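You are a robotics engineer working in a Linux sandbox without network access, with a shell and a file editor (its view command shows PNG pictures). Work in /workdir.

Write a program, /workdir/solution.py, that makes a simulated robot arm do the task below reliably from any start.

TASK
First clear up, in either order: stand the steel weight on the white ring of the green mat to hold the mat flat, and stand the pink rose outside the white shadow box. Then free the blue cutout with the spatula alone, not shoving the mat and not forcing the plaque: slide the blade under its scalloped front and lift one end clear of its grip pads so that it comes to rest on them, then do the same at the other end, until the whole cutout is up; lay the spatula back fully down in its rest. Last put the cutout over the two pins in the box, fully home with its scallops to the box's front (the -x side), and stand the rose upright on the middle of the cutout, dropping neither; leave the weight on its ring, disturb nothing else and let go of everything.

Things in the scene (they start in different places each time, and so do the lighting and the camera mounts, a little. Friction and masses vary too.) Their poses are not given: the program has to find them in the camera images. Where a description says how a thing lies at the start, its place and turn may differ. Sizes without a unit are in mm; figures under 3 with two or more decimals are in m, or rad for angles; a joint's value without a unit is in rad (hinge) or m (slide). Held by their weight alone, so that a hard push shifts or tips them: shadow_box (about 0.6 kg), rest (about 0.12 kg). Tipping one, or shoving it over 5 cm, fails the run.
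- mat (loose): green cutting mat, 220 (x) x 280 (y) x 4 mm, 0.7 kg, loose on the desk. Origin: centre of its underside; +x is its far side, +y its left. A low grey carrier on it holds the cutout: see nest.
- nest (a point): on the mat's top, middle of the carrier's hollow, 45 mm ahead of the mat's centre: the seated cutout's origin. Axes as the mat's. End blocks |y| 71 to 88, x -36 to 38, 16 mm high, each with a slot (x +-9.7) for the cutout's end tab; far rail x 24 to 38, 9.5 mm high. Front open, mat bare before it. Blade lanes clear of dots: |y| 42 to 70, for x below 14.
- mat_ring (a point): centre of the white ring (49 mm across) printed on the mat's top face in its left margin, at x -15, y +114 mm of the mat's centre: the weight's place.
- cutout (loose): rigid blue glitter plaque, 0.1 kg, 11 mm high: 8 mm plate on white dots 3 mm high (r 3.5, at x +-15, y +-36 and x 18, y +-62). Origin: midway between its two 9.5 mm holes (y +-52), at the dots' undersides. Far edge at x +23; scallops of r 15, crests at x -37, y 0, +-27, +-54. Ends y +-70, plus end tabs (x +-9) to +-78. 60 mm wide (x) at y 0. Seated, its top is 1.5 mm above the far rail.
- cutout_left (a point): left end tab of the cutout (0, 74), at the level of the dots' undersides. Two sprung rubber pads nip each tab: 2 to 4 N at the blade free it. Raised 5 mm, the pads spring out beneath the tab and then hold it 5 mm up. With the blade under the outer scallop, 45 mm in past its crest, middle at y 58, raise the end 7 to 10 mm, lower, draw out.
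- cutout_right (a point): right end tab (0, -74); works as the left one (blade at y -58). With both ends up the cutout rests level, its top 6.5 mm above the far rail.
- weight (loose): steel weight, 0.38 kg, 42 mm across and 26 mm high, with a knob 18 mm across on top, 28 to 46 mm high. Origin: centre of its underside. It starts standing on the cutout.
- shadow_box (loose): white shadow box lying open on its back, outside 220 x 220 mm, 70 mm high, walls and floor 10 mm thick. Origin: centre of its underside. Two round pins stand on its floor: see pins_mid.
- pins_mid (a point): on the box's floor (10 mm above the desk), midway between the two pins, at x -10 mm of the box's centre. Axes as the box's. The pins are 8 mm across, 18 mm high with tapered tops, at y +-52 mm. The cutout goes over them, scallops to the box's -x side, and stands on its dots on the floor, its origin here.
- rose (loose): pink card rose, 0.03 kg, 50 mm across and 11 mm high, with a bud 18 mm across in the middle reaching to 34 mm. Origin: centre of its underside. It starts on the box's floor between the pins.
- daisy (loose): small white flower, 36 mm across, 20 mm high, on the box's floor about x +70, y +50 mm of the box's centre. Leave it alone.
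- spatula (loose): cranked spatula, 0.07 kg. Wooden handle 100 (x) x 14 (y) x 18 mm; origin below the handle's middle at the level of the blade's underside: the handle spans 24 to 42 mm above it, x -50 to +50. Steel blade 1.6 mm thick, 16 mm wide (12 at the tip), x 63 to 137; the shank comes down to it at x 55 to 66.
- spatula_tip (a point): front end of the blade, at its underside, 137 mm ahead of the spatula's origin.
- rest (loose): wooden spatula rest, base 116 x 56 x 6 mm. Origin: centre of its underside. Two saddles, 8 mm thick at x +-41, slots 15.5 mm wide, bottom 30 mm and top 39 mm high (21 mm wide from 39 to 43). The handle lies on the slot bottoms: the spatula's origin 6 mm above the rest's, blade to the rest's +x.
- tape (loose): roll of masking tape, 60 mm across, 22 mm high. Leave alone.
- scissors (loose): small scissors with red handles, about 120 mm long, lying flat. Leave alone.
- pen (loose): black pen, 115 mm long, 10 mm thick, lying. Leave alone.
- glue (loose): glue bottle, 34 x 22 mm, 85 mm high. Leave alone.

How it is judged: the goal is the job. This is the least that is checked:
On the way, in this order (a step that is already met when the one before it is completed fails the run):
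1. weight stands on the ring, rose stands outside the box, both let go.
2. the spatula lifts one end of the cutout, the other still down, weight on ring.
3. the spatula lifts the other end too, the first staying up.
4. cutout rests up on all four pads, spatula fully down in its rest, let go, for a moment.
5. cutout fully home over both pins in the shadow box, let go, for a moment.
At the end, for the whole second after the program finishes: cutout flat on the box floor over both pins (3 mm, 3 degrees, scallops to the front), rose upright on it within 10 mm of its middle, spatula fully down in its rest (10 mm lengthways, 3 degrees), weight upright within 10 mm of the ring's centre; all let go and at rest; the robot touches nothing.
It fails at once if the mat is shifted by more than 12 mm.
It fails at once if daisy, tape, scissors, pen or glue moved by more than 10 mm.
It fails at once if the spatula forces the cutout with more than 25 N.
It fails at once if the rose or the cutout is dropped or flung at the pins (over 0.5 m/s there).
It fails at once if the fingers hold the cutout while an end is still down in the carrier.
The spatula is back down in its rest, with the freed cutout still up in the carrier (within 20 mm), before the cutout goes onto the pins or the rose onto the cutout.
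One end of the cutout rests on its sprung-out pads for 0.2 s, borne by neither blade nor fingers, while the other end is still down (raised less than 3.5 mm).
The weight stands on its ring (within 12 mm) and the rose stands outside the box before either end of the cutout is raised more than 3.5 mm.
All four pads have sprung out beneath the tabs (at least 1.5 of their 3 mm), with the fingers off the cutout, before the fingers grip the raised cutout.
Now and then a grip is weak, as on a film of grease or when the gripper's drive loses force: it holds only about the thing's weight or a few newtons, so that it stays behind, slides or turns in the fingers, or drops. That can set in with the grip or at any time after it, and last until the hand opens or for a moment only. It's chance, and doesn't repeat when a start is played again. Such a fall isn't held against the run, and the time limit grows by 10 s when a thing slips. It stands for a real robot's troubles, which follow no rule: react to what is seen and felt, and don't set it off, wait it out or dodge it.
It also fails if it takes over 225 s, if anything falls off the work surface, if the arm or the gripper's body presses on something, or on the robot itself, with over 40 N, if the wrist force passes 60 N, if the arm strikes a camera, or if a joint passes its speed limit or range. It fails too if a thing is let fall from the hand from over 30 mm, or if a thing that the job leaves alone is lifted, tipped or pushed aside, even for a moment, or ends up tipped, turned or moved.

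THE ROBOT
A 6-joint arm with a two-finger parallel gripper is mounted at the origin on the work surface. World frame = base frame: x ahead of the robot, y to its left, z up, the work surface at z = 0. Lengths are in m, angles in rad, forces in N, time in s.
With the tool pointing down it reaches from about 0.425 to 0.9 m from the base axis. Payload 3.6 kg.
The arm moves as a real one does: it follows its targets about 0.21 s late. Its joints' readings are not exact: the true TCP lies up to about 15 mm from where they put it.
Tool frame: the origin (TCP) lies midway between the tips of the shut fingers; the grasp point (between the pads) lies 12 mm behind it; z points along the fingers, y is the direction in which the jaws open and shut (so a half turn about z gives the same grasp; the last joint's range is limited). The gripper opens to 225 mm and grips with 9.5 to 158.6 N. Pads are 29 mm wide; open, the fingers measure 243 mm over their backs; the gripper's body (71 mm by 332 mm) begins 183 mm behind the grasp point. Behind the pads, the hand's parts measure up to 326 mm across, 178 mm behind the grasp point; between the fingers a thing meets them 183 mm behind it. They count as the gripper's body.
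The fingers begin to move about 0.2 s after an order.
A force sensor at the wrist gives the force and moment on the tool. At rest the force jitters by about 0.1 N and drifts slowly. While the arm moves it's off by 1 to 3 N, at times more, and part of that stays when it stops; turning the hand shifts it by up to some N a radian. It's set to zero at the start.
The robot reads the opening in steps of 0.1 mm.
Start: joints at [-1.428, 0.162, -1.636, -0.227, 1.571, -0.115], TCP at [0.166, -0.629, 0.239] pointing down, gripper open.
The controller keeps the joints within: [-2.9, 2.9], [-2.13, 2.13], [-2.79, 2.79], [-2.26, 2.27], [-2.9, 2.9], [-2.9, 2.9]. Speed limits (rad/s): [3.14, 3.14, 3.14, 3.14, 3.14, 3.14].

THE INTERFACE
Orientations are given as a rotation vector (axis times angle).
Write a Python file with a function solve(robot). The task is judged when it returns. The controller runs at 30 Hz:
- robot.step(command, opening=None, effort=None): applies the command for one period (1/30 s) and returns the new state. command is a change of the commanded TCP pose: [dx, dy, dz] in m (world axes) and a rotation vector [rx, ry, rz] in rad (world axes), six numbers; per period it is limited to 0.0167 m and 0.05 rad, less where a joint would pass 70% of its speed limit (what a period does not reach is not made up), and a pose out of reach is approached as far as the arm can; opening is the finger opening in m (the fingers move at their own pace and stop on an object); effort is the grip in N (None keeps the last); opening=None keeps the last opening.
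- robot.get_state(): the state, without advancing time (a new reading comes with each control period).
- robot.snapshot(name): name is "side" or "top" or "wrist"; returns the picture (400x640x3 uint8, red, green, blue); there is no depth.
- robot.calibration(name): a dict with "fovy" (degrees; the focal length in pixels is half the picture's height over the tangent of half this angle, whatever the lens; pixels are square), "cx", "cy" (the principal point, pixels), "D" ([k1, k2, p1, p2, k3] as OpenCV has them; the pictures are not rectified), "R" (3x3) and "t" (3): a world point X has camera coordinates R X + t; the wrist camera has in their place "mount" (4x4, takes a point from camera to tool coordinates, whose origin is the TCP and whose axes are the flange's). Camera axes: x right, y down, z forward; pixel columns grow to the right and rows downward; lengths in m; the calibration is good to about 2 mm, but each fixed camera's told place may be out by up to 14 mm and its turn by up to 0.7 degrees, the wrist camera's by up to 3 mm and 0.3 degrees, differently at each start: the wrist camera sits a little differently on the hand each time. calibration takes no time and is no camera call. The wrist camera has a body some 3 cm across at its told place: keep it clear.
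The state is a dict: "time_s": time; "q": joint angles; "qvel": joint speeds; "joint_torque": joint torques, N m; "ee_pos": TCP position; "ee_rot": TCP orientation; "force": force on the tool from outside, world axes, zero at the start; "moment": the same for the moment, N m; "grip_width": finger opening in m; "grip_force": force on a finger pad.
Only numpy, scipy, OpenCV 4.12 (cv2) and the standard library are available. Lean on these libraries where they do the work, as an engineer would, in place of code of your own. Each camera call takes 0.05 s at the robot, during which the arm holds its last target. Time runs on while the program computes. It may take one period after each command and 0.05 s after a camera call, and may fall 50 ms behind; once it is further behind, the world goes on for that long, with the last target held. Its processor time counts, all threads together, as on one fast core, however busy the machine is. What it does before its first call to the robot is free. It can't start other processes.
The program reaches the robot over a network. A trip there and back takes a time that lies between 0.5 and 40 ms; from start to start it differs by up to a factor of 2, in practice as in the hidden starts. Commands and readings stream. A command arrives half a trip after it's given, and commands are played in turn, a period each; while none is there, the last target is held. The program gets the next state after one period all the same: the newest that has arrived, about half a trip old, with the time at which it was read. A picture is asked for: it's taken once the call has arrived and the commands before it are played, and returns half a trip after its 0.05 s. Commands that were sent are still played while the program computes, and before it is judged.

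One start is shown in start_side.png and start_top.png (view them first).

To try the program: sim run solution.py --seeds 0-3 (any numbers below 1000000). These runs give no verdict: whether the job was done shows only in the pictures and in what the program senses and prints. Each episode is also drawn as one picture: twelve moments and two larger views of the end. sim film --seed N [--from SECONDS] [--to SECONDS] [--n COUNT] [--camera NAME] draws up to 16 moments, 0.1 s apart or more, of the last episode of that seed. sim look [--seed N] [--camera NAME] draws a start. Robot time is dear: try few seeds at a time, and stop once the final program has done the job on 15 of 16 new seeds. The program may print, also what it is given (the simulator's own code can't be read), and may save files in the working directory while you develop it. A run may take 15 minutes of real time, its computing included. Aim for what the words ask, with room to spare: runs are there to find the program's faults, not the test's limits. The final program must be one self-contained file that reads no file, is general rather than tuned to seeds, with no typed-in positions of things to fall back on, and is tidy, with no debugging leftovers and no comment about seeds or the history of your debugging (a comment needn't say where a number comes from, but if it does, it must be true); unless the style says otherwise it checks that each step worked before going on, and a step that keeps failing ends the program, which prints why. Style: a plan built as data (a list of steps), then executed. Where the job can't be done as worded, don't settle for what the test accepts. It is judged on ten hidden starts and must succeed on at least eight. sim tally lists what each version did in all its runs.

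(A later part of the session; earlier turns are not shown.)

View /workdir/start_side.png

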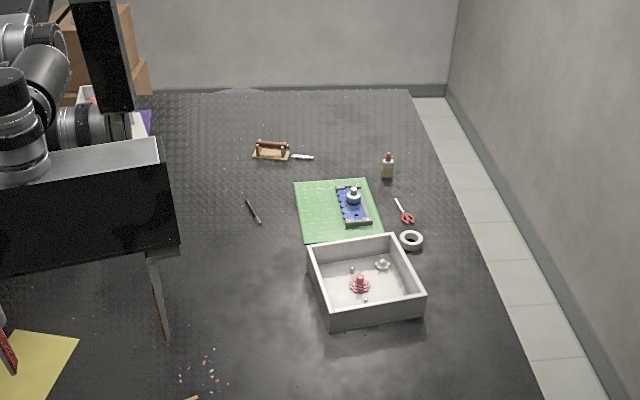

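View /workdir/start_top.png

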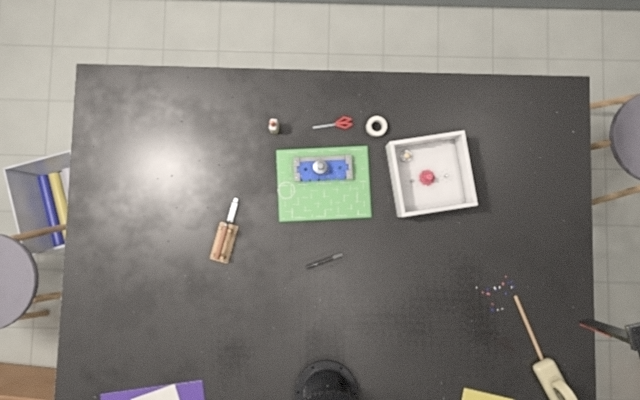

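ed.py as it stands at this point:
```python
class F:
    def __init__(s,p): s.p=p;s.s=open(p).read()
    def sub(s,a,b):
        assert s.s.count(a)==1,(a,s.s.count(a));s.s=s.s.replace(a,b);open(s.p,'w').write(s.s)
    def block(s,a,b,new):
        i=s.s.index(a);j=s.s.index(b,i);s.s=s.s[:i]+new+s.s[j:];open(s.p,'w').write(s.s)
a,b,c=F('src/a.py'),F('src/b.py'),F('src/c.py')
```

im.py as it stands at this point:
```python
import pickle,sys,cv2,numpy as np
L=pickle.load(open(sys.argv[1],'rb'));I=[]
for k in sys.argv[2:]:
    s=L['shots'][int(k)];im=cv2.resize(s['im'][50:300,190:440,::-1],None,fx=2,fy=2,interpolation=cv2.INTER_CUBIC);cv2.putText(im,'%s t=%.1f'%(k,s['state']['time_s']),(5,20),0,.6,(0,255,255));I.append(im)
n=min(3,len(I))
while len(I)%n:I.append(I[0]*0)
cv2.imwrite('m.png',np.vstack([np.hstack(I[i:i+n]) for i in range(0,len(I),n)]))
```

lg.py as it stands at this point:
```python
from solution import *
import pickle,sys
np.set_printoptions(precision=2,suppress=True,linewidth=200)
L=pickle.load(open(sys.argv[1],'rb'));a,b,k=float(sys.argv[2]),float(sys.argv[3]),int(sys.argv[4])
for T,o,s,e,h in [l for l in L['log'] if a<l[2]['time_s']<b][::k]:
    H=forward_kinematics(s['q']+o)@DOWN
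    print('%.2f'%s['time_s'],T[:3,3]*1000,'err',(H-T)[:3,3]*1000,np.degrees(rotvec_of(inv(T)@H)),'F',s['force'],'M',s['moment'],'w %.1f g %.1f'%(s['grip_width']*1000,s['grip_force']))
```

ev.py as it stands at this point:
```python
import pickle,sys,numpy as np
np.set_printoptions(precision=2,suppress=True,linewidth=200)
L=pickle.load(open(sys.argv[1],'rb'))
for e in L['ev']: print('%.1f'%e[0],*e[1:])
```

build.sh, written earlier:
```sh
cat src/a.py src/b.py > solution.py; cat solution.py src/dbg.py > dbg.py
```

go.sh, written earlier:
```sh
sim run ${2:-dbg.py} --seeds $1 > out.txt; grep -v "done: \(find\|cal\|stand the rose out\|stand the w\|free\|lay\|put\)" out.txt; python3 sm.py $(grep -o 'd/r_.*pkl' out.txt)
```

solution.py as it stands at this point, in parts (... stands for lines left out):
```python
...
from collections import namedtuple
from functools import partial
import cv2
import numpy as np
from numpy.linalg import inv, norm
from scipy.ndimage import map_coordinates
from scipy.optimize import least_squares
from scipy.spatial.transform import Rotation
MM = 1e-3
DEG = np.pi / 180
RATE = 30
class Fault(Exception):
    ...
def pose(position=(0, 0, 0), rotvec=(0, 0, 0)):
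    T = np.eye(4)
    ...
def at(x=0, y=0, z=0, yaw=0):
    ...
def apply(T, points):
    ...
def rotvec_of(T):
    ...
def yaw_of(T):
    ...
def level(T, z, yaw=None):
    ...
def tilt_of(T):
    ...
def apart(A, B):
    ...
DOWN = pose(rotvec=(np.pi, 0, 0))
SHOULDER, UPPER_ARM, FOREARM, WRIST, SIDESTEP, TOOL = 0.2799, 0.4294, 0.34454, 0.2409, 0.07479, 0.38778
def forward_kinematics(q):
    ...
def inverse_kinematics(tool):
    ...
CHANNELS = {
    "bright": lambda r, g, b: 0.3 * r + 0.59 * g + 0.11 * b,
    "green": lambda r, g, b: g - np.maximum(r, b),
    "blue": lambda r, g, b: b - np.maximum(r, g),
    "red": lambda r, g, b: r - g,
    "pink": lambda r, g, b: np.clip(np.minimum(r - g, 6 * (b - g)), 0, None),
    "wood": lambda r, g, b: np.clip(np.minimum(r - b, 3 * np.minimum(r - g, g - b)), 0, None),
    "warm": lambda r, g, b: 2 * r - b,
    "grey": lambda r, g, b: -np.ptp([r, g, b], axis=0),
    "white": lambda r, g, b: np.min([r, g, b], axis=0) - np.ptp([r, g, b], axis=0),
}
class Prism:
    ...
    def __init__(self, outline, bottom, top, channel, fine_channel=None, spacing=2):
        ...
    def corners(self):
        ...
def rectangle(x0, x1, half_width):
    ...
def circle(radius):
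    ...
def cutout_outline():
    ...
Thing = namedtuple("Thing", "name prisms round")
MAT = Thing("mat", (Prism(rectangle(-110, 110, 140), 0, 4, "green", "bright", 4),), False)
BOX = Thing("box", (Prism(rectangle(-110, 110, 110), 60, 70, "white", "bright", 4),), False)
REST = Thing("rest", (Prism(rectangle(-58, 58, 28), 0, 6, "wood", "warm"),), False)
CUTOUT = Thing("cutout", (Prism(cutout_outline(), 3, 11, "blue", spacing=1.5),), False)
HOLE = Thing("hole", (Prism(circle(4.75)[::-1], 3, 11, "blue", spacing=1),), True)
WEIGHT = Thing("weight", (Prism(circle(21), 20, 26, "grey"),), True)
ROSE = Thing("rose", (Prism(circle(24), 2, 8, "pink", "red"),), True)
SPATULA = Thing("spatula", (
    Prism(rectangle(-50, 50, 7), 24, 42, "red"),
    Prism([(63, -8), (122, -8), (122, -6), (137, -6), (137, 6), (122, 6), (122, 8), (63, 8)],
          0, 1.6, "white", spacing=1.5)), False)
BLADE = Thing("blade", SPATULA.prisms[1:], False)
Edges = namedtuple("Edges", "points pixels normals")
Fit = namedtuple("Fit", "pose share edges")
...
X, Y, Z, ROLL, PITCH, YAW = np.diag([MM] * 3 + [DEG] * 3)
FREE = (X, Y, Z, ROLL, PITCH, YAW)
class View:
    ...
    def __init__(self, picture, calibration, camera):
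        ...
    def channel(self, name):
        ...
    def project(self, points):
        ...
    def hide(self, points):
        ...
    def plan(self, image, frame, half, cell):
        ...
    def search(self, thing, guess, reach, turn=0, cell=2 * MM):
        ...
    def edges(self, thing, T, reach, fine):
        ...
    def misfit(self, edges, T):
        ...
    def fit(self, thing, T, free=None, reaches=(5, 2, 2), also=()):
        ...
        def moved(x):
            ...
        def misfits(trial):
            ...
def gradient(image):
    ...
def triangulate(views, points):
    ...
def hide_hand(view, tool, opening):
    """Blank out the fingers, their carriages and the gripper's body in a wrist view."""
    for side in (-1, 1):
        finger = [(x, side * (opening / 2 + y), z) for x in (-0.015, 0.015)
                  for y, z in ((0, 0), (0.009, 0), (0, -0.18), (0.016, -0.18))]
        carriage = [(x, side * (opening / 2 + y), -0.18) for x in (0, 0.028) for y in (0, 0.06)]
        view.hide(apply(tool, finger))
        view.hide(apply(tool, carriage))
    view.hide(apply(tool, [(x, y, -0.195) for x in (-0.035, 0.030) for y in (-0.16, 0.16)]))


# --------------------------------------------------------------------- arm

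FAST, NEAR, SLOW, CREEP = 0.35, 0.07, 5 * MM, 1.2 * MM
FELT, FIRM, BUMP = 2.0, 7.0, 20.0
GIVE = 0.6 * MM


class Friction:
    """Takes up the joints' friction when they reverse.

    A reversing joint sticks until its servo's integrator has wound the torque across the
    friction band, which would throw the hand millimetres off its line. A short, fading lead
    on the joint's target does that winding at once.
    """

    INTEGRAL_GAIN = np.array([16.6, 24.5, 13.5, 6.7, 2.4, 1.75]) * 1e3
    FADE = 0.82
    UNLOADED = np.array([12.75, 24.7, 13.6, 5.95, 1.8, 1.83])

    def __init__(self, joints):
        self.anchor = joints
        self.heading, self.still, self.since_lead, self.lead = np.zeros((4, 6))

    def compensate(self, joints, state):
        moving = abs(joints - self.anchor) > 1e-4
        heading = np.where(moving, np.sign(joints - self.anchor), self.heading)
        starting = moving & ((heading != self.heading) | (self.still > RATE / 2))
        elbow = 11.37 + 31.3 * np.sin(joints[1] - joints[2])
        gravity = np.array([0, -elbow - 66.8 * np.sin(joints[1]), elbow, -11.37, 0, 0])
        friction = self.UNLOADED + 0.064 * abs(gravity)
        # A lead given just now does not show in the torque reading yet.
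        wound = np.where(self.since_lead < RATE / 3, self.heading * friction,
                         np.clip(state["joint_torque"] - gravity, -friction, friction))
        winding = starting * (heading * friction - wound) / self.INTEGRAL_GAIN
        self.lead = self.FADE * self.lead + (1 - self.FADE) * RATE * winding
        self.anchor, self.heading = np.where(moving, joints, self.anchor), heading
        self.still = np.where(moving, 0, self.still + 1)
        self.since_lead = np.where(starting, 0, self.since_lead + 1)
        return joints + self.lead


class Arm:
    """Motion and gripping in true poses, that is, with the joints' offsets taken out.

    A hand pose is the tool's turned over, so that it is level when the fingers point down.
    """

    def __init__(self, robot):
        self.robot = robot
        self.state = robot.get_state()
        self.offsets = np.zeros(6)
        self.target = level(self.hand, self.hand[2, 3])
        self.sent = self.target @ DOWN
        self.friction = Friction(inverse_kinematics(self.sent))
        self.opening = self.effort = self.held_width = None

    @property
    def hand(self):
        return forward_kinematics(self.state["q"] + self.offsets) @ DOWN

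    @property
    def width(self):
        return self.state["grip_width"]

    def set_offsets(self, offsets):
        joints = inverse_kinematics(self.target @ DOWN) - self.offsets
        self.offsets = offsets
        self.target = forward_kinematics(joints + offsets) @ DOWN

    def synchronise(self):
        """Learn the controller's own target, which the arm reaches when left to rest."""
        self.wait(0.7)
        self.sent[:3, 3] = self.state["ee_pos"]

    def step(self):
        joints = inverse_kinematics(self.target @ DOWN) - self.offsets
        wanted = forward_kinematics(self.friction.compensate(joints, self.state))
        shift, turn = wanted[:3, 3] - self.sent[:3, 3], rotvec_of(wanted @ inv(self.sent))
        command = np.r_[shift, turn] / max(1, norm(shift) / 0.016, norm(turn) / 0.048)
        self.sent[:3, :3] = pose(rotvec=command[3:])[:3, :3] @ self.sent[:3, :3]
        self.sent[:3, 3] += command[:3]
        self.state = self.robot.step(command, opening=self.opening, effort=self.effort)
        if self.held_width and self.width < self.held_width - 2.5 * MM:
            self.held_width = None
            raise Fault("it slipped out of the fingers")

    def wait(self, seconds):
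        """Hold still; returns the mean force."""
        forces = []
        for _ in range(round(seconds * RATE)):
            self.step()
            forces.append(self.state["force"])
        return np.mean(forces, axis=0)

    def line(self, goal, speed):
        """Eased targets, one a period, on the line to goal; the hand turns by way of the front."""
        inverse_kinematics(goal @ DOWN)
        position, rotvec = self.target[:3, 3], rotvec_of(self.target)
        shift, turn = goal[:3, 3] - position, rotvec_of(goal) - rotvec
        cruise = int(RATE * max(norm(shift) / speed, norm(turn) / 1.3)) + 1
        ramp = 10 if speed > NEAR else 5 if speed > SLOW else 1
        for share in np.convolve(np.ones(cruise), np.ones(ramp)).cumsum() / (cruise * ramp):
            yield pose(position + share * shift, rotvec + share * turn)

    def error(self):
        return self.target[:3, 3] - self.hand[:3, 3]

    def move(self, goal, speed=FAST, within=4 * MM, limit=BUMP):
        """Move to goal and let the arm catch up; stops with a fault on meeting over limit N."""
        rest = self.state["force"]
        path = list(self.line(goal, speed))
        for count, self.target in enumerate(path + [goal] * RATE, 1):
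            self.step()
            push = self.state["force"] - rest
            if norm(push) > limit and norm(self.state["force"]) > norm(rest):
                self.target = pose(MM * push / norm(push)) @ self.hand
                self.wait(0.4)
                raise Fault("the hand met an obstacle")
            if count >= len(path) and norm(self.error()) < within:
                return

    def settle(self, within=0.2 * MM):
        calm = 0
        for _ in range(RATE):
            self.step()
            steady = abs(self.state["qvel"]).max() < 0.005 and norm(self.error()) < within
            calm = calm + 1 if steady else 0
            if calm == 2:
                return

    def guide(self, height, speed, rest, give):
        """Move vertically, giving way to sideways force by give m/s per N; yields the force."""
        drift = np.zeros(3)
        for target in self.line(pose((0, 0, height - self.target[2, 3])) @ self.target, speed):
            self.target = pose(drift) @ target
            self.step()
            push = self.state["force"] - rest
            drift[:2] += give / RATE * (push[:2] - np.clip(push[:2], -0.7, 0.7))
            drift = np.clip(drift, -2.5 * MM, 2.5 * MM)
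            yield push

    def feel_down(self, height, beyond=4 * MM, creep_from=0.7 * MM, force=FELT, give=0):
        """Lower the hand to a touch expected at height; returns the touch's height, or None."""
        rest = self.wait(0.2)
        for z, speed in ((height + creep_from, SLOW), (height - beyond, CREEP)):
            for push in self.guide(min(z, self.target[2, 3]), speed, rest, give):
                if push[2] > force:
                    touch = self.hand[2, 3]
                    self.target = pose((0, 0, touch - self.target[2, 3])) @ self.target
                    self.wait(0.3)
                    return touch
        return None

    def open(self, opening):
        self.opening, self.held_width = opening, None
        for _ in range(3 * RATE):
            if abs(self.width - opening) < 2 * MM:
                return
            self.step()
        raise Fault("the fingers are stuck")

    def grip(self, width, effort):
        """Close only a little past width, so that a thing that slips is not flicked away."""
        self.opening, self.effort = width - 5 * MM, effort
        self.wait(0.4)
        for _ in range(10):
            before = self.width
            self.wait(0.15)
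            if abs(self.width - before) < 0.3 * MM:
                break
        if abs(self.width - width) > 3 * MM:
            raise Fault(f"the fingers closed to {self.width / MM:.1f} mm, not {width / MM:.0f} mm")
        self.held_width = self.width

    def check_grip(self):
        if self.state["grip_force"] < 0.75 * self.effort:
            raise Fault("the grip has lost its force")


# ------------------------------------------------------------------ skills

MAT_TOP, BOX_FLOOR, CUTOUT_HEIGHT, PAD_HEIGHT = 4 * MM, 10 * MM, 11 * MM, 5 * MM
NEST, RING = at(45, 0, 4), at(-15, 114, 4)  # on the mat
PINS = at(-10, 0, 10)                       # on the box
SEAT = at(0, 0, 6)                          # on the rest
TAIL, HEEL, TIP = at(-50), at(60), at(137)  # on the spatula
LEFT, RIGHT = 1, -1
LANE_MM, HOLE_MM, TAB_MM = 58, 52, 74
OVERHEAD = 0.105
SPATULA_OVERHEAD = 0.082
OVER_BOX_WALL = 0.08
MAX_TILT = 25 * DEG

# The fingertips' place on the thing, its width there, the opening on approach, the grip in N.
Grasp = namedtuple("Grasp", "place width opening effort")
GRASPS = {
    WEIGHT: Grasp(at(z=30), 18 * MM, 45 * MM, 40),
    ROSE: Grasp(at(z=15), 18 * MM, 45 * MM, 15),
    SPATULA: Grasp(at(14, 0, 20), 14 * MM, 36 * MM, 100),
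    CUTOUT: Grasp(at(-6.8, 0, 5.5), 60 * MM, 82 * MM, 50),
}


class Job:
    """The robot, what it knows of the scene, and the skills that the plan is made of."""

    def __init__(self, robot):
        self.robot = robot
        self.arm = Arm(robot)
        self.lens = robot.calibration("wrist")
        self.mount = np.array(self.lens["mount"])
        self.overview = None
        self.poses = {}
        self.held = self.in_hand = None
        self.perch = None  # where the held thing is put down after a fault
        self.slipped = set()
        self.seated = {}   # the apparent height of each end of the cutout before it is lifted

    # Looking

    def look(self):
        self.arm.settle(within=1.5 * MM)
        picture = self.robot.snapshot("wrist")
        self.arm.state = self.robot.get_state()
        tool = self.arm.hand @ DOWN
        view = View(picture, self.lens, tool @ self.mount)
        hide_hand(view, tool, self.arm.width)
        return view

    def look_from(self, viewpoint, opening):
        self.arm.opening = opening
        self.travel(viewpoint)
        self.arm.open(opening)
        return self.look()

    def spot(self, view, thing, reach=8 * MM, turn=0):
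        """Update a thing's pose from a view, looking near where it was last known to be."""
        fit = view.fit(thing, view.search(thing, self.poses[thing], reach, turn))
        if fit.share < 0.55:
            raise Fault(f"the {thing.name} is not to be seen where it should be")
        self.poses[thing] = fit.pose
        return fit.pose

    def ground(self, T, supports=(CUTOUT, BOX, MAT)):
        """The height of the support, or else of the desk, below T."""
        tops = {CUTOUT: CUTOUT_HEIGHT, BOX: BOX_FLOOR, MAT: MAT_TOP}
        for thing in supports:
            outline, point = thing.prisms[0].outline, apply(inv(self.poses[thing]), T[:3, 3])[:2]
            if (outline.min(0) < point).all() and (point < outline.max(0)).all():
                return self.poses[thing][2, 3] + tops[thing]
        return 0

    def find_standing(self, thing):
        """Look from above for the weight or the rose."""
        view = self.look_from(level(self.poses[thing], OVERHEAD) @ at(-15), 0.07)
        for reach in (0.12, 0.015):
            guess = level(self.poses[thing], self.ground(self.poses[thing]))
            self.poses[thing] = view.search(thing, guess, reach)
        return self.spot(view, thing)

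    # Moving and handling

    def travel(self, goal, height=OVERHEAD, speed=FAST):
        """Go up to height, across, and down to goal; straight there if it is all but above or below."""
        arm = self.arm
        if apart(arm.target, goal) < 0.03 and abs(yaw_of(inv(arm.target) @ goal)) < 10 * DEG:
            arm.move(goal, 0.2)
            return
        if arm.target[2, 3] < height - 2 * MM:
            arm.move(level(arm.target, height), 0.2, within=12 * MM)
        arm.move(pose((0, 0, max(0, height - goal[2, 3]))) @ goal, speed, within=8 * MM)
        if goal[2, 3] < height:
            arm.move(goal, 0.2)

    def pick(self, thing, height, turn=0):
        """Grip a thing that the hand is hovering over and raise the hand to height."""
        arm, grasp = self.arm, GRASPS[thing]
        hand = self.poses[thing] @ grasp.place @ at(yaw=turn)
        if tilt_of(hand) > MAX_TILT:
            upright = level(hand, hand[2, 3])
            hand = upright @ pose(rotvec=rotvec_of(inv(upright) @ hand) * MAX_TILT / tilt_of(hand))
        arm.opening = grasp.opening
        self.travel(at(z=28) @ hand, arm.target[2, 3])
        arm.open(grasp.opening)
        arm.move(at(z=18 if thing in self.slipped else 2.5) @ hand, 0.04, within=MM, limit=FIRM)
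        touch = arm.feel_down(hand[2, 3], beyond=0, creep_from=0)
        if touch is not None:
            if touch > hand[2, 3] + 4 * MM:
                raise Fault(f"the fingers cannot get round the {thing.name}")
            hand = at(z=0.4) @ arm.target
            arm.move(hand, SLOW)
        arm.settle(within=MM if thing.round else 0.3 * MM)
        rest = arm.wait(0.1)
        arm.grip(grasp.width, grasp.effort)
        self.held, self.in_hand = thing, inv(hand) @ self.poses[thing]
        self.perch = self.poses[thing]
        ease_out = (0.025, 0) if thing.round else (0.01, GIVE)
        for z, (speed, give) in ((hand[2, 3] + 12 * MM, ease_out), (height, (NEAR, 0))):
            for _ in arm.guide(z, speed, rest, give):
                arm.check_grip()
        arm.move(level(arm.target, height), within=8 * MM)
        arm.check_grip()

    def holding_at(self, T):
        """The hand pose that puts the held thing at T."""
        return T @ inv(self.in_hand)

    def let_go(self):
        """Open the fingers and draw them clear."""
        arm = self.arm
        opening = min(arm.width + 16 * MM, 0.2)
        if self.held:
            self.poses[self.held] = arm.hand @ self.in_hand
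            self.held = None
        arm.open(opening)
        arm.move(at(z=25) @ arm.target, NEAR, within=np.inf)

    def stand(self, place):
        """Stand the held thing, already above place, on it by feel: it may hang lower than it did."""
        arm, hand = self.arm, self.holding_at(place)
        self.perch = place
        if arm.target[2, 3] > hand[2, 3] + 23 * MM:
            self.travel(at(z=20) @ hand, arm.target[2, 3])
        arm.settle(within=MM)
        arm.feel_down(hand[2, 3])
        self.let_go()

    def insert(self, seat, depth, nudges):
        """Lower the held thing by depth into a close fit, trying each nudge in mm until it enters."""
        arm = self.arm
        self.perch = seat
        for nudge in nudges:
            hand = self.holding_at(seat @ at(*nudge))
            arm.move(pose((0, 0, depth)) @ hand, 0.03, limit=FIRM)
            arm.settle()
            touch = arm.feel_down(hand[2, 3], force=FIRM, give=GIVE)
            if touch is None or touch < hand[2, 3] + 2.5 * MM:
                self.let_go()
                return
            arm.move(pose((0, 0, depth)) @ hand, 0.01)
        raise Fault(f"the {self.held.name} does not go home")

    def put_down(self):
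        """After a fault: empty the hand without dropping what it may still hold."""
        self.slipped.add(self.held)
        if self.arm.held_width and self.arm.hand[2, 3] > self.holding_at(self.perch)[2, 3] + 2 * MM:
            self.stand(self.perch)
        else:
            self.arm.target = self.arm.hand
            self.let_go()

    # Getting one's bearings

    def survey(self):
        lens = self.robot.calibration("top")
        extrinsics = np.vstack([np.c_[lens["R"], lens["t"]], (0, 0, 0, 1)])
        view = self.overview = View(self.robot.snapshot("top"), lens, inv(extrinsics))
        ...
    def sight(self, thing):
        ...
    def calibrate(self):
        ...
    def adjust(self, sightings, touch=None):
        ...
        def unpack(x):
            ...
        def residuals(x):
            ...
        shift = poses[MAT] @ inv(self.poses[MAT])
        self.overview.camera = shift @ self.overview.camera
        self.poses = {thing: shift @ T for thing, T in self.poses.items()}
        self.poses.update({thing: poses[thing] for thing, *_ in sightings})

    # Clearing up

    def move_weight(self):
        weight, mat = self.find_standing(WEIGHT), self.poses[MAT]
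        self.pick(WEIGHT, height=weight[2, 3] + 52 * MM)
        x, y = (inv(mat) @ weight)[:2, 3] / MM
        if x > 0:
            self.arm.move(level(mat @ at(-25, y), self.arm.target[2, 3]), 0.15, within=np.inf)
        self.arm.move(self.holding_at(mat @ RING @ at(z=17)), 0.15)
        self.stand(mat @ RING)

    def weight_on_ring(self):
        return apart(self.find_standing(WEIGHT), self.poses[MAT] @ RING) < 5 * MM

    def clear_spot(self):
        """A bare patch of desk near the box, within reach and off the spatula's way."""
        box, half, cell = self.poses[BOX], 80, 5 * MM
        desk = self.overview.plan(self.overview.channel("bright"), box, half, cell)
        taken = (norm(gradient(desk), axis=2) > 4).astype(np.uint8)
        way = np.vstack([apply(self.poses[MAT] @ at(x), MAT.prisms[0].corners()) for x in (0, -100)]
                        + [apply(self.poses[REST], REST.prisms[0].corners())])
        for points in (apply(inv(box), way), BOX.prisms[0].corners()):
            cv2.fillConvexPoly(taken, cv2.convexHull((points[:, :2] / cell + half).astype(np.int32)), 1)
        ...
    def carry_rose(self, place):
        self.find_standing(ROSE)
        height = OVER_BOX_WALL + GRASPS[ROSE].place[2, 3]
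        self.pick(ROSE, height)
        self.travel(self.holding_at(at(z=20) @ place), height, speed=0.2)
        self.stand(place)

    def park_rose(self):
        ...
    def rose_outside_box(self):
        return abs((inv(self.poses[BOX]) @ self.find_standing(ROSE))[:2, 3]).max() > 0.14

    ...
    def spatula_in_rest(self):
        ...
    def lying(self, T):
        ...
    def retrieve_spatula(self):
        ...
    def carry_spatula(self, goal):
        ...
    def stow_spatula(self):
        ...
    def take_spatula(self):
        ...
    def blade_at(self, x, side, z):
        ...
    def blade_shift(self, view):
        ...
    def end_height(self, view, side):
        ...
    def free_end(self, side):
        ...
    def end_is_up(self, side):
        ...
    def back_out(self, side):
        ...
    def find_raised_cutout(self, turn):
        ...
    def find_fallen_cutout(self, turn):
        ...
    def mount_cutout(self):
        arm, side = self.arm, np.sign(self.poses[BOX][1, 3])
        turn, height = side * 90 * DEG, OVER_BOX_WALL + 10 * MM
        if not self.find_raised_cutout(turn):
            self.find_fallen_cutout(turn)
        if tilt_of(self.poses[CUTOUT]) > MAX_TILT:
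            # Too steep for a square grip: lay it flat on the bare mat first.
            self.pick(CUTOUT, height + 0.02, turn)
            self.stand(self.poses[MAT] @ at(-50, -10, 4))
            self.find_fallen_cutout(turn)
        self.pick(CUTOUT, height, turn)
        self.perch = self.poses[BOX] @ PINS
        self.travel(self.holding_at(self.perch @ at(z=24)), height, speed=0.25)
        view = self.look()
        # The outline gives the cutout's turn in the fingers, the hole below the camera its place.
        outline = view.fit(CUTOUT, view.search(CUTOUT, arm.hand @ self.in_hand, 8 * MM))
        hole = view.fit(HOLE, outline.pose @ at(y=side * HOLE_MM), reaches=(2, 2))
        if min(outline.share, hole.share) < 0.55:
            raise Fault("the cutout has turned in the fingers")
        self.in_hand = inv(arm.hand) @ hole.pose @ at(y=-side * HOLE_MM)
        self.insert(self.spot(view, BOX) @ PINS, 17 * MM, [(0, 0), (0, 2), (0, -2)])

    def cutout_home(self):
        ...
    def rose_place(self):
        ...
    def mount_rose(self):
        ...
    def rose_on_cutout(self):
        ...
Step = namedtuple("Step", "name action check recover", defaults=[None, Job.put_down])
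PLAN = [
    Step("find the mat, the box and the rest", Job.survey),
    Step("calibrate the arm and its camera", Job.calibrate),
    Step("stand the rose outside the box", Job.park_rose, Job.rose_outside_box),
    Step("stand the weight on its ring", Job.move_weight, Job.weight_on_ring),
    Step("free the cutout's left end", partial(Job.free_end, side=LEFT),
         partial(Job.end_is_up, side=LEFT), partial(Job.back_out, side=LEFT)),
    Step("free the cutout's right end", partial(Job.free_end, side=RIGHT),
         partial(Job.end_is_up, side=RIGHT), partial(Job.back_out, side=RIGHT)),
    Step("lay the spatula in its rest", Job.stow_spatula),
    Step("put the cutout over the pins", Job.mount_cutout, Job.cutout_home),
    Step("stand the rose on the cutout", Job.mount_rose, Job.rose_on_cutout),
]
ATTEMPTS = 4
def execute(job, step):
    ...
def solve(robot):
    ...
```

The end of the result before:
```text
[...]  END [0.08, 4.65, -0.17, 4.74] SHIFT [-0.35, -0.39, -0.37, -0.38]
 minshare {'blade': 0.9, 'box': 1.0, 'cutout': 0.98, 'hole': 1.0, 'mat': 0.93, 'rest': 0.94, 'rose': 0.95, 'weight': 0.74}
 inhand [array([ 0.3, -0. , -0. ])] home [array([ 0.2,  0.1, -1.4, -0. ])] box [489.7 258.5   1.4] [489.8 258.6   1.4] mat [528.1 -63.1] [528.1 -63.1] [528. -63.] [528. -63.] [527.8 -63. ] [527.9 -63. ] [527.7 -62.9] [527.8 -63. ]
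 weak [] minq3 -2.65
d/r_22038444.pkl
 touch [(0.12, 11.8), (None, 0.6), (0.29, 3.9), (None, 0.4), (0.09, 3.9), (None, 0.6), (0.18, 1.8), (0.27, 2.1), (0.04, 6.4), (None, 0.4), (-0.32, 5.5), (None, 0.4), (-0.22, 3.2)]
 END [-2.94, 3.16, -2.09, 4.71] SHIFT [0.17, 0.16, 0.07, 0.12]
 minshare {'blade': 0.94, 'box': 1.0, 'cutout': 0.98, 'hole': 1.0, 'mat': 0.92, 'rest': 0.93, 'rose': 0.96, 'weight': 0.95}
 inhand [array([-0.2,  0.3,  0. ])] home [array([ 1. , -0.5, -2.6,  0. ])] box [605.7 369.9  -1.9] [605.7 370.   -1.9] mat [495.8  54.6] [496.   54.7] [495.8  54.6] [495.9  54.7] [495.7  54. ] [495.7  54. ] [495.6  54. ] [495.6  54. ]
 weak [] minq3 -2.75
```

```bash
cd /workdir; python3 - <<'E'
from ed import *
c.sub("    SPATULA: Grasp(at(14, 0, 20), ","    # Leaning the hand away from the base keeps the elbow off its limit when the mat lies near.\n    SPATULA: Grasp(at(14, 0, 20) @ pose(rotvec=(0, 3 * DEG, 0)), ")
E
sh build.sh; cat > inj.py <<'E'
import sys
code='''    DROPS=%s;cnt={};due=[]
    def ongrip(s,r,w,e):
        n=[t.name for t,g in GRASPS.items() if g.effort==e][0];cnt[n]=cnt.get(n,0)+1
        due[:]=[s.state['time_s']+DROPS[n,cnt[n]]] if (n,cnt[n]) in DROPS else []
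    wrap(Arm,'grip',ongrip)
    class R:
        def __init__(s,r): s.r=r;s.get_state=r.get_state;s.snapshot=r.snapshot;s.calibration=r.calibration
        def step(s,c,opening=None,effort=None):
            if due and 0<J[0].arm.state['time_s']-due[0]<.2 and J[0].arm.held_width: opening=J[0].arm.held_width+.002
            return s.r.step(c,opening=opening,effort=effort)
    robot=R(robot)
'''%sys.argv[1]
open('dbgi.py','w').write(open('dbg.py').read().replace('    #INJECT\n',code))
E
python3 inj.py "{('weight',1):1.5,('cutout',1):3.3,('cutout',2):4.6}"; sh go.sh 6 dbgi.py;  python3 inj.py "{('rose',1):2.6,('spatula',1):3.3}"; sh go.sh 9 dbgi.py
```

```text
seed 6: ran (58.63 s, 0.59 s of it while the program computed)
  peaks (forces smoothed over 0.04 s; joint_speed as a share of its limit): {'wrist_N': 11.76, 'joint_speed': 0.4}
  printed:
     43.9 s  could not stand the weight on its ring: it slipped out of the fingers
     52.0 s  could not stand the weight on its ring: the fingers closed to 38.7 mm, not 18 mm
     54.2 s  could not stand the weight on its ring: the weight is not to be seen where it should be
     56.2 s  could not stand the weight on its ring: the weight is not to be seen where it should be
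    Giving up: failed 4 times to stand the weight on its ring.
    d/r_22052607.pkl
seed 6 drawn, picture: /workdir/pics/film_18_6.png
1 run
d/r_22052607.pkl
 touch [(-0.43, 10.2), (None, 0.5), (-0.41, 3.1), (None, 0.6), (None, 0.5)]
 END [] SHIFT []
 minshare {'box': 0.98, 'mat': 0.98, 'rose': 0.99, 'weight': 0.44}
 inhand [] home [] box [ 392.6 -417.6    6.6] [ 392.7 -417.5    6.6] mat
 weak [(43.7, 43.7, 'weight', 0.3)] minq3 -2.63
seed 9: ran (35.88 s, 0.38 s of it while the program computed)
  peaks (forces smoothed over 0.04 s; joint_speed as a share of its limit): {'wrist_N': 13.81, 'joint_speed': 0.4}
  printed:
     27.2 s  could not stand the rose outside the box: it slipped out of the fingers
     29.2 s  could not stand the rose outside the box: the rose is not to be seen where it should be
     31.3 s  could not stand the rose outside the box: the rose is not to be seen where it should be
     33.4 s  could not stand the rose outside the box: the rose is not to be seen where it should be
    Giving up: failed 4 times to stand the rose outside the box.
    d/r_22058591.pkl
seed 9 drawn, picture: /workdir/pics/film_19_9.png
1 run
d/r_22058591.pkl
 touch [(-0.2, 11.5), (None, 0.5)]
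 END [] SHIFT []
 minshare {'box': 1.0, 'mat': 0.98, 'rose': 0.32}
 inhand [] home [] box [ 516.4 -314.4    6.5] [ 516.4 -314.5    6.5] mat
 weak [] minq3 -2.55
```

```bash
cd /workdir; python3 im.py d/r_22052607.pkl 7 8 9; cp m.png m1.png; python3 im.py d/r_22058591.pkl 5 6 7; python3 -c "
import cv2,numpy as np;cv2.imwrite('m.png',np.vstack([cv2.imread('m1.png'),cv2.imread('m.png')]))"; python3 lg.py d/r_22052607.pkl 43.3 44.6 2; python3 lg.py d/r_22058591.pkl 26.5 27.8 3; python3 ev.py d/r_22052607.pkl | tail -7
```

View /workdir/m.png

```text
43.33 [524.93 -83.01  67.  ] err [7.36 0.36 0.21] [ 0.   -0.05 -0.  ] F [-1.93  0.1  -4.24] M [-0.01  0.05 -0.04] w 17.2 g 40.0
43.39 [518.66 -83.28  67.  ] err [13.09  0.3   0.84] [-0.02 -0.11  0.  ] F [ 0.52 -0.57 -2.66] M [-0.15 -0.26 -0.05] w 17.2 g 40.0
43.46 [510.46 -83.64  67.  ] err [17.84  0.77  0.22] [ 0.02 -0.01  0.02] F [-0.66 -0.44 -4.1 ] M [-0.08 -0.12 -0.04] w 17.2 g 40.0
43.52 [500.82 -84.05  67.  ] err [22.82  1.16 -0.21] [0.04 0.04 0.01] F [-1.13 -0.71 -4.45] M [-0.09 -0.12 -0.06] w 17.2 g 40.0
43.59 [491.18 -84.47  67.  ] err [26.6   1.25 -0.15] [0.03 0.02 0.01] F [-0.54 -0.37 -3.7 ] M [-0.09 -0.14 -0.06] w 17.2 g 40.0
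43.66 [481.54 -84.88  67.  ] err [28.83  1.31 -0.08] [0.02 0.01 0.01] F [-1.46 -0.38 -4.4 ] M [-0.09 -0.09 -0.04] w 17.4 g 19.9
43.73 [473.34 -85.24  67.  ] err [28.84  1.21  0.2 ] [ 0.01 -0.02  0.  ] F [-2.24  0.89  0.26] M [-0.08  0.02 -0.05] w 18.7 g 0.0
43.79 [467.07 -85.51  67.  ] err [26.6   0.93  0.6 ] [-0.   -0.06  0.  ] F [-1.76  0.39 -0.48] M [-0.11  0.07 -0.05] w 19.1 g 0.0
43.86 [462.73 -85.69  67.  ] err [22.43  0.72  0.74] [-0.01 -0.07  0.  ] F [-1.46  0.09  0.44] M [-0.08  0.12 -0.07] w 16.9 g 0.0
43.96 [477.26 -85.19  67.54] err [-3.46 -0.07 -0.13] [0.01 0.02 0.  ] F [-3.79 -1.03 -0.16] M [-0.11  0.19 -0.05] w 13.4 g 0.0
44.02 [477.26 -85.19  67.54] err [-8.63 -0.11 -0.35] [0.01 0.04 0.  ] F [-8.13 -1.47  0.6 ] M [-0.2   0.83 -0.04] w 13.2 g 0.0
44.09 [477.26 -85.19  67.54] err [-8.92 -0.01 -0.54] [0.02 0.06 0.01] F [-5.27 -1.96  1.28] M [-0.29  0.46 -0.06] w 13.0 g 0.0
44.16 [477.26 -85.19  67.54] err [-6.86  0.08 -0.84] [0.04 0.1  0.1 ] F [-2.22 -0.91  0.23] M [-0.1   0.1  -0.03] w 13.2 g 0.0
44.23 [477.26 -85.19  67.54] err [-3.89 -0.12 -0.38] [0.02 0.05 0.06] F [-0.95 -0.63  0.48] M [-0.13 -0.02 -0.05] w 18.4 g 0.0
44.29 [477.26 -85.19  67.54] err [-1.92 -0.23 -0.08] [ 0.    0.01 -0.01] F [-1.24 -0.36 -0.2 ] M [-0.1  -0.03 -0.07] w 26.1 g 0.0
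44.36 [477.26 -85.19  68.  ] err [-0.89 -0.23 -0.45] [-0.    0.   -0.02] F [-2.08 -0.65 -0.04] M [-0.11  0.02 -0.07] w 29.0 g 0.0
44.42 [477.26 -85.19  70.27] err [-0.38 -0.18 -2.61] [-0.01 -0.01 -0.01] F [-2.79 -0.2   0.38] M [-0.11  0.15 -0.06] w 29.7 g 0.0
44.49 [477.26 -85.19  74.36] err [ 0.27 -0.23 -6.21] [-0.03 -0.07 -0.  ] F [-2.07 -0.39  0.73] M [-0.1   0.04 -0.06] w 29.9 g 0.0
44.56 [477.26 -85.19  78.9 ] err [  0.21  -0.12 -10.02] [-0.01 -0.02  0.  ] F [-2.42 -0.2  -0.84] M [-0.12  0.07 -0.05] w 29.9 g 0.0
26.53 [ 432.2 -324.1   95. ] err [42.54  7.83  0.05] [ 0.01 -0.01  0.02] F [0.27 0.34 1.76] M [-0.11 -0.05 -0.01] w 17.5 g 15.0
26.63 [ 413.19 -327.69   95.  ] err [43.92  7.93  0.25] [ 0.02 -0.01 -0.04] F [-0.27  1.86 -0.41] M [-0.11 -0.03 -0.02] w 17.5 g 15.0
26.73 [ 394.18 -331.27   95.  ] err [44.62  7.96  0.48] [ 0.01 -0.01 -0.06] F [-1.28  1.24 -2.39] M [-0.12  0.01 -0.01] w 17.5 g 15.0
26.83 [ 375.18 -334.86   95.  ] err [44.94  7.94  0.63] [ 0.   -0.02 -0.07] F [-0.93  0.94 -0.79] M [-0.09  0.01 -0.01] w 17.5 g 15.0
26.93 [ 356.17 -338.44   95.  ] err [45.08  7.93  0.72] [ 0.   -0.02 -0.08] F [-0.56  1.02  1.14] M [-0.12  0.   -0.01] w 18.3 g 0.0
27.03 [ 339.06 -341.67   95.  ] err [43.08  7.77  0.59] [ 0.03  0.   -0.08] F [-0.36  1.26 -0.25] M [-0.11  0.02 -0.01] w 19.3 g 0.0
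27.13 [ 327.66 -343.82   95.  ] err [35.9   6.24  0.72] [ 0.   -0.01 -0.08] F [-0.8  -0.09 -1.13] M [-0.13  0.08 -0.01] w 18.6 g 0.0
27.27 [ 352.32 -339.94   95.91] err [-9.65 -2.01  0.13] [-0.04 -0.02  0.02] F [-1.56  1.16  0.17] M [-0.13  0.17 -0.  ] w 13.4 g 0.0
27.37 [ 352.32 -339.94   95.91] err [-16.24  -3.46   0.14] [-0.09 -0.    0.05] F [-1.15  0.74  0.88] M [-0.08 -0.03 -0.02] w 13.0 g 0.0
27.47 [ 352.32 -339.94   95.91] err [-10.77  -1.25  -0.58] [0.01 0.04 0.1 ] F [-0.01  1.14  0.51] M [-0.02 -0.02  0.01] w 13.9 g 0.0
27.57 [ 352.32 -339.94   95.91] err [-4.61 -0.85 -0.02] [-0.03  0.02 -0.02] F [-0.12  0.53  0.61] M [-0.09 -0.1   0.  ] w 24.4 g 0.0
27.67 [ 352.32 -339.94   96.36] err [-1.49 -0.4  -0.3 ] [-0.02 -0.02 -0.02] F [-0.21  1.42  0.31] M [-0.09 -0.06 -0.02] w 29.7 g 0.0
27.77 [ 352.32 -339.94  100.45] err [-0.34 -0.23 -4.21] [-0.03 -0.03 -0.01] F [-0.2   1.36 -0.21] M [-0.09 -0.06 -0.  ] w 30.3 g 0.0
38.4 fit 7 weight [532.16 -82.7   15.     2.47] d [ 0.38 -0.64  0.    0.    0.   -0.  ] 0.92
40.9 touch None peak 0.6
41.9 grip 0.017157 39.99205509599989 [-2.18 -0.94  0.14]
45.8 fit 8 weight [449.6  -83.57   4.     2.47] d [-1.58  0.8   0.    0.    0.   -0.  ] 0.59
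51.1 touch None peak 0.5
54.2 fit 9 weight [448.42 -83.69   4.     2.47] d [-1.19 -0.07  0.    0.    0.   -0.  ] 0.44
56.2 fit 10 weight [448.3  -83.47   4.     2.47] d [-1.3   0.16  0.    0.    0.   -0.  ] 0.47
```

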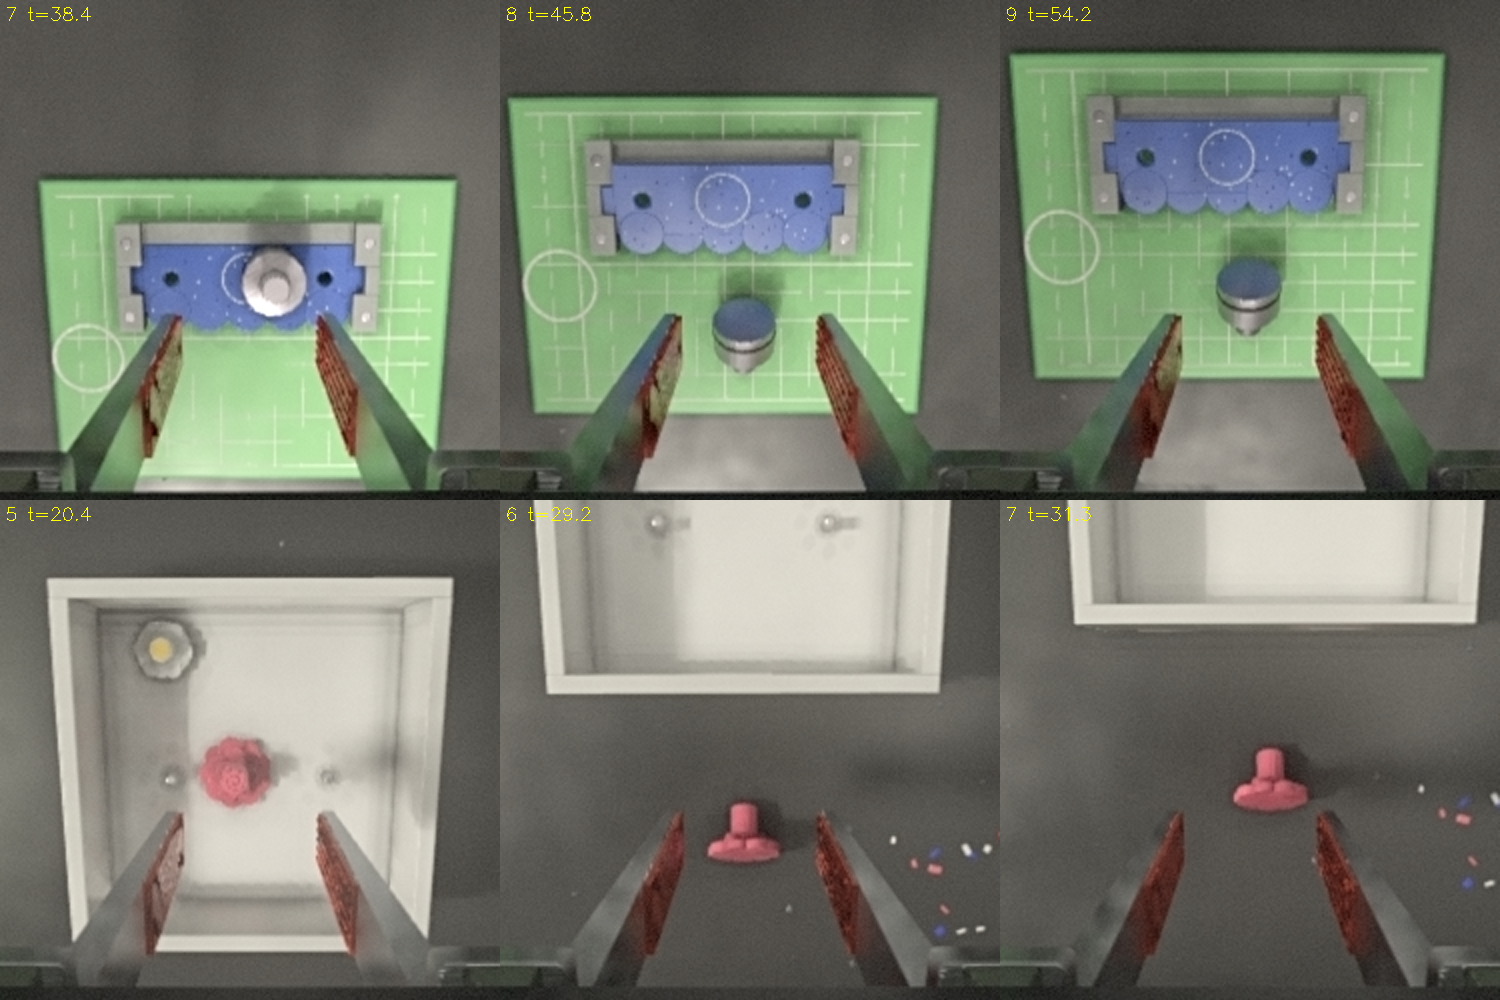

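```bash
cd /workdir; python3 - <<'E'
from ed import *
c.block("        ease_out = ","    def holding_at",'''        ease_out = (0.025, 0) if thing.round else (0.01, GIVE)
        for z, (speed, give) in ((min(hand[2, 3] + 12 * MM, height), ease_out), (height, (0.1, 0))):
            for _ in arm.guide(z, speed, rest, give):
                arm.check_grip()
        arm.move(arm.target, NEAR, within=8 * MM)
        arm.check_grip()
        return rest

''')
c.sub('''"""Grip a thing that the hand is hovering over and raise the hand to height."""''','''"""Grip a thing below the hand and rise to height; returns the empty hand's force reading."""''')
c.block("    def move_weight","    def weight_on_ring",'''    def move_weight(self):
        """Carry the weight so low that it stays upright if it slips."""
        arm, mat, weight = self.arm, self.poses[MAT], self.find_standing(WEIGHT)
        height = max(weight[2, 3], MAT_TOP) + GRASPS[WEIGHT].place[2, 3] + 4 * MM
        empty = self.pick(WEIGHT, height)
        arm.settle(within=MM)
        if empty[2] - arm.wait(0.2)[2] < 2:
            raise Fault("the weight stayed behind")
        x, y = (inv(mat) @ weight)[:2, 3] / MM
        for waypoint in (at(min(x, -25), y), RING):
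            arm.check_grip()
            arm.move(level(mat @ waypoint, height), 0.12, within=8 * MM)
            self.perch = level(mat @ waypoint, MAT_TOP)
        self.stand(mat @ RING)

''')
c.sub('''        self.find_standing(ROSE)
        height''','''        x, y = abs((inv(self.poses[BOX]) @ self.find_standing(ROSE))[:2, 3])
        by_side_wall = x < 0.13 and 0.06 < y < 0.15
        height''')
c.sub("self.pick(ROSE, height)","self.pick(ROSE, height, self.box_side() * 90 * DEG if by_side_wall else 0)")
c.sub("height, speed=0.2)","height)")
c.sub("height, speed=0.25)","height)")
c.sub("height=OVERHEAD, speed=FAST","height=OVERHEAD")
c.sub("@ goal, speed, within","@ goal, within")
c.sub("self.arm, np.sign(self.poses[BOX][1, 3])","self.arm, self.box_side()")
c.sub('''    def travel(''','''    def box_side(self):
        """A quarter turn towards this side keeps the last joint in range at the box."""
        return LEFT if self.poses[BOX][1, 3] > 0 else RIGHT

    def travel(''')
c.block("        if self.arm.held_width and self.arm.hand","    # Getting one",'''        if not self.arm.held_width:
            self.let_go()
        elif self.arm.hand[2, 3] > self.holding_at(self.perch)[2, 3] + 2 * MM:
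            self.stand(self.perch)
        else:
            self.arm.target = self.arm.hand
            self.let_go()

''')
E
sh build.sh; python3 inj.py "{('weight',1):1.9,('cutout',1):3.0,('cutout',2):4.3}"; sh go.sh 6 dbgi.py;  python3 inj.py "{('rose',1):2.3,('spatula',1):3.0}"; sh go.sh 9 dbgi.py
```

```text
seed 6: ran (186.48 s, 1.45 s of it while the program computed)
  peaks (forces smoothed over 0.04 s; joint_speed as a share of its limit): {'wrist_N': 11.73, 'joint_speed': 0.4}
  printed:
     24.0 s  could not stand the rose outside the box: the grip has lost its force
     52.3 s  could not stand the weight on its ring: it slipped out of the fingers
    127.4 s  could not put the cutout over the pins: the grip has lost its force
    128.6 s  while recovering: it slipped out of the fingers
    141.5 s  could not put the cutout over the pins: it slipped out of the fingers
    184.9 s  done: stand the rose on the cutout
    d/r_22090294.pkl
seed 6 drawn, picture: /workdir/pics/film_20_6.png
1 run
d/r_22090294.pkl
 touch [(-0.44, 10.1), (None, 0.5), (None, 0.4), (-0.44, 3.0), (None, 0.6), (None, 0.6), (-0.03, 3.9), (None, 0.5), (0.36, 2.5), (0.36, 2.5), (-0.04, 6.0), (None, 0.2), (None, 0.5), (None, 0.5), (-0.44, 5.4), (None, 0.6), (0.39, 3.2)]
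 END [-2.12, 4.6, -1.53, 4.56] SHIFT [-0.09, -0.03, -0.17, -0.14]
 minshare {'blade': 0.97, 'box': 0.98, 'cutout': 0.98, 'hole': 1.0, 'mat': 0.91, 'rest': 0.94, 'rose': 0.99, 'weight': 0.92}
 inhand [array([ 0.1, -0.7,  0. ])] home [array([ 0.2, -0.1, -1.2, -0. ])] box [ 395.5 -421.3    6.5] [ 395.5 -421.2    6.5] mat [484.1 -67.8] [484.2 -67.7] [484.1 -67.8] [484.2 -67.7] [483.8 -68.1] [484.1 -68.2] [483.9 -68.1] [484.1 -68.2]
 weak [(52.0, 52.3, 'weight', 0.3), (128.3, 128.3, 'cutout', 0.5), (141.2, 141.2, 'cutout', 1.8)] minq3 -2.69
seed 9: ran (83.02 s, 1.49 s of it while the program computed)
  peaks (forces smoothed over 0.04 s; joint_speed as a share of its limit): {'wrist_N': 12.36, 'joint_speed': 0.4}
  printed:
     27.0 s  could not stand the rose outside the box: it slipped out of the fingers
     71.5 s  could not free the cutout's left end: it slipped out of the fingers
     74.8 s  could not free the cutout's left end: it is out of the arm's reach
     77.6 s  could not free the cutout's left end: it is out of the arm's reach
     80.4 s  could not free the cutout's left end: it is out of the arm's reach
    Giving up: failed 4 times to free the cutout's left end.
    d/r_22103920.pkl
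seed 9 drawn, picture: /workdir/pics/film_21_9.png
1 run
d/r_22103920.pkl
 touch [(-0.15, 10.5), (None, 0.8), (None, 0.6), (-0.13, 4.3), (None, 0.3), (-0.02, 3.5), (None, 0.5)]
 END [] SHIFT []
 minshare {'blade': 0.98, 'box': 1.0, 'mat': 0.98, 'rest': 0.96, 'rose': 0.99, 'spatula': 0.92, 'weight': 0.79}
 inhand [] home [] box [ 516.4 -314.5    6.4] [ 516.4 -314.5    6.4] mat
 weak [] minq3 -2.56
```

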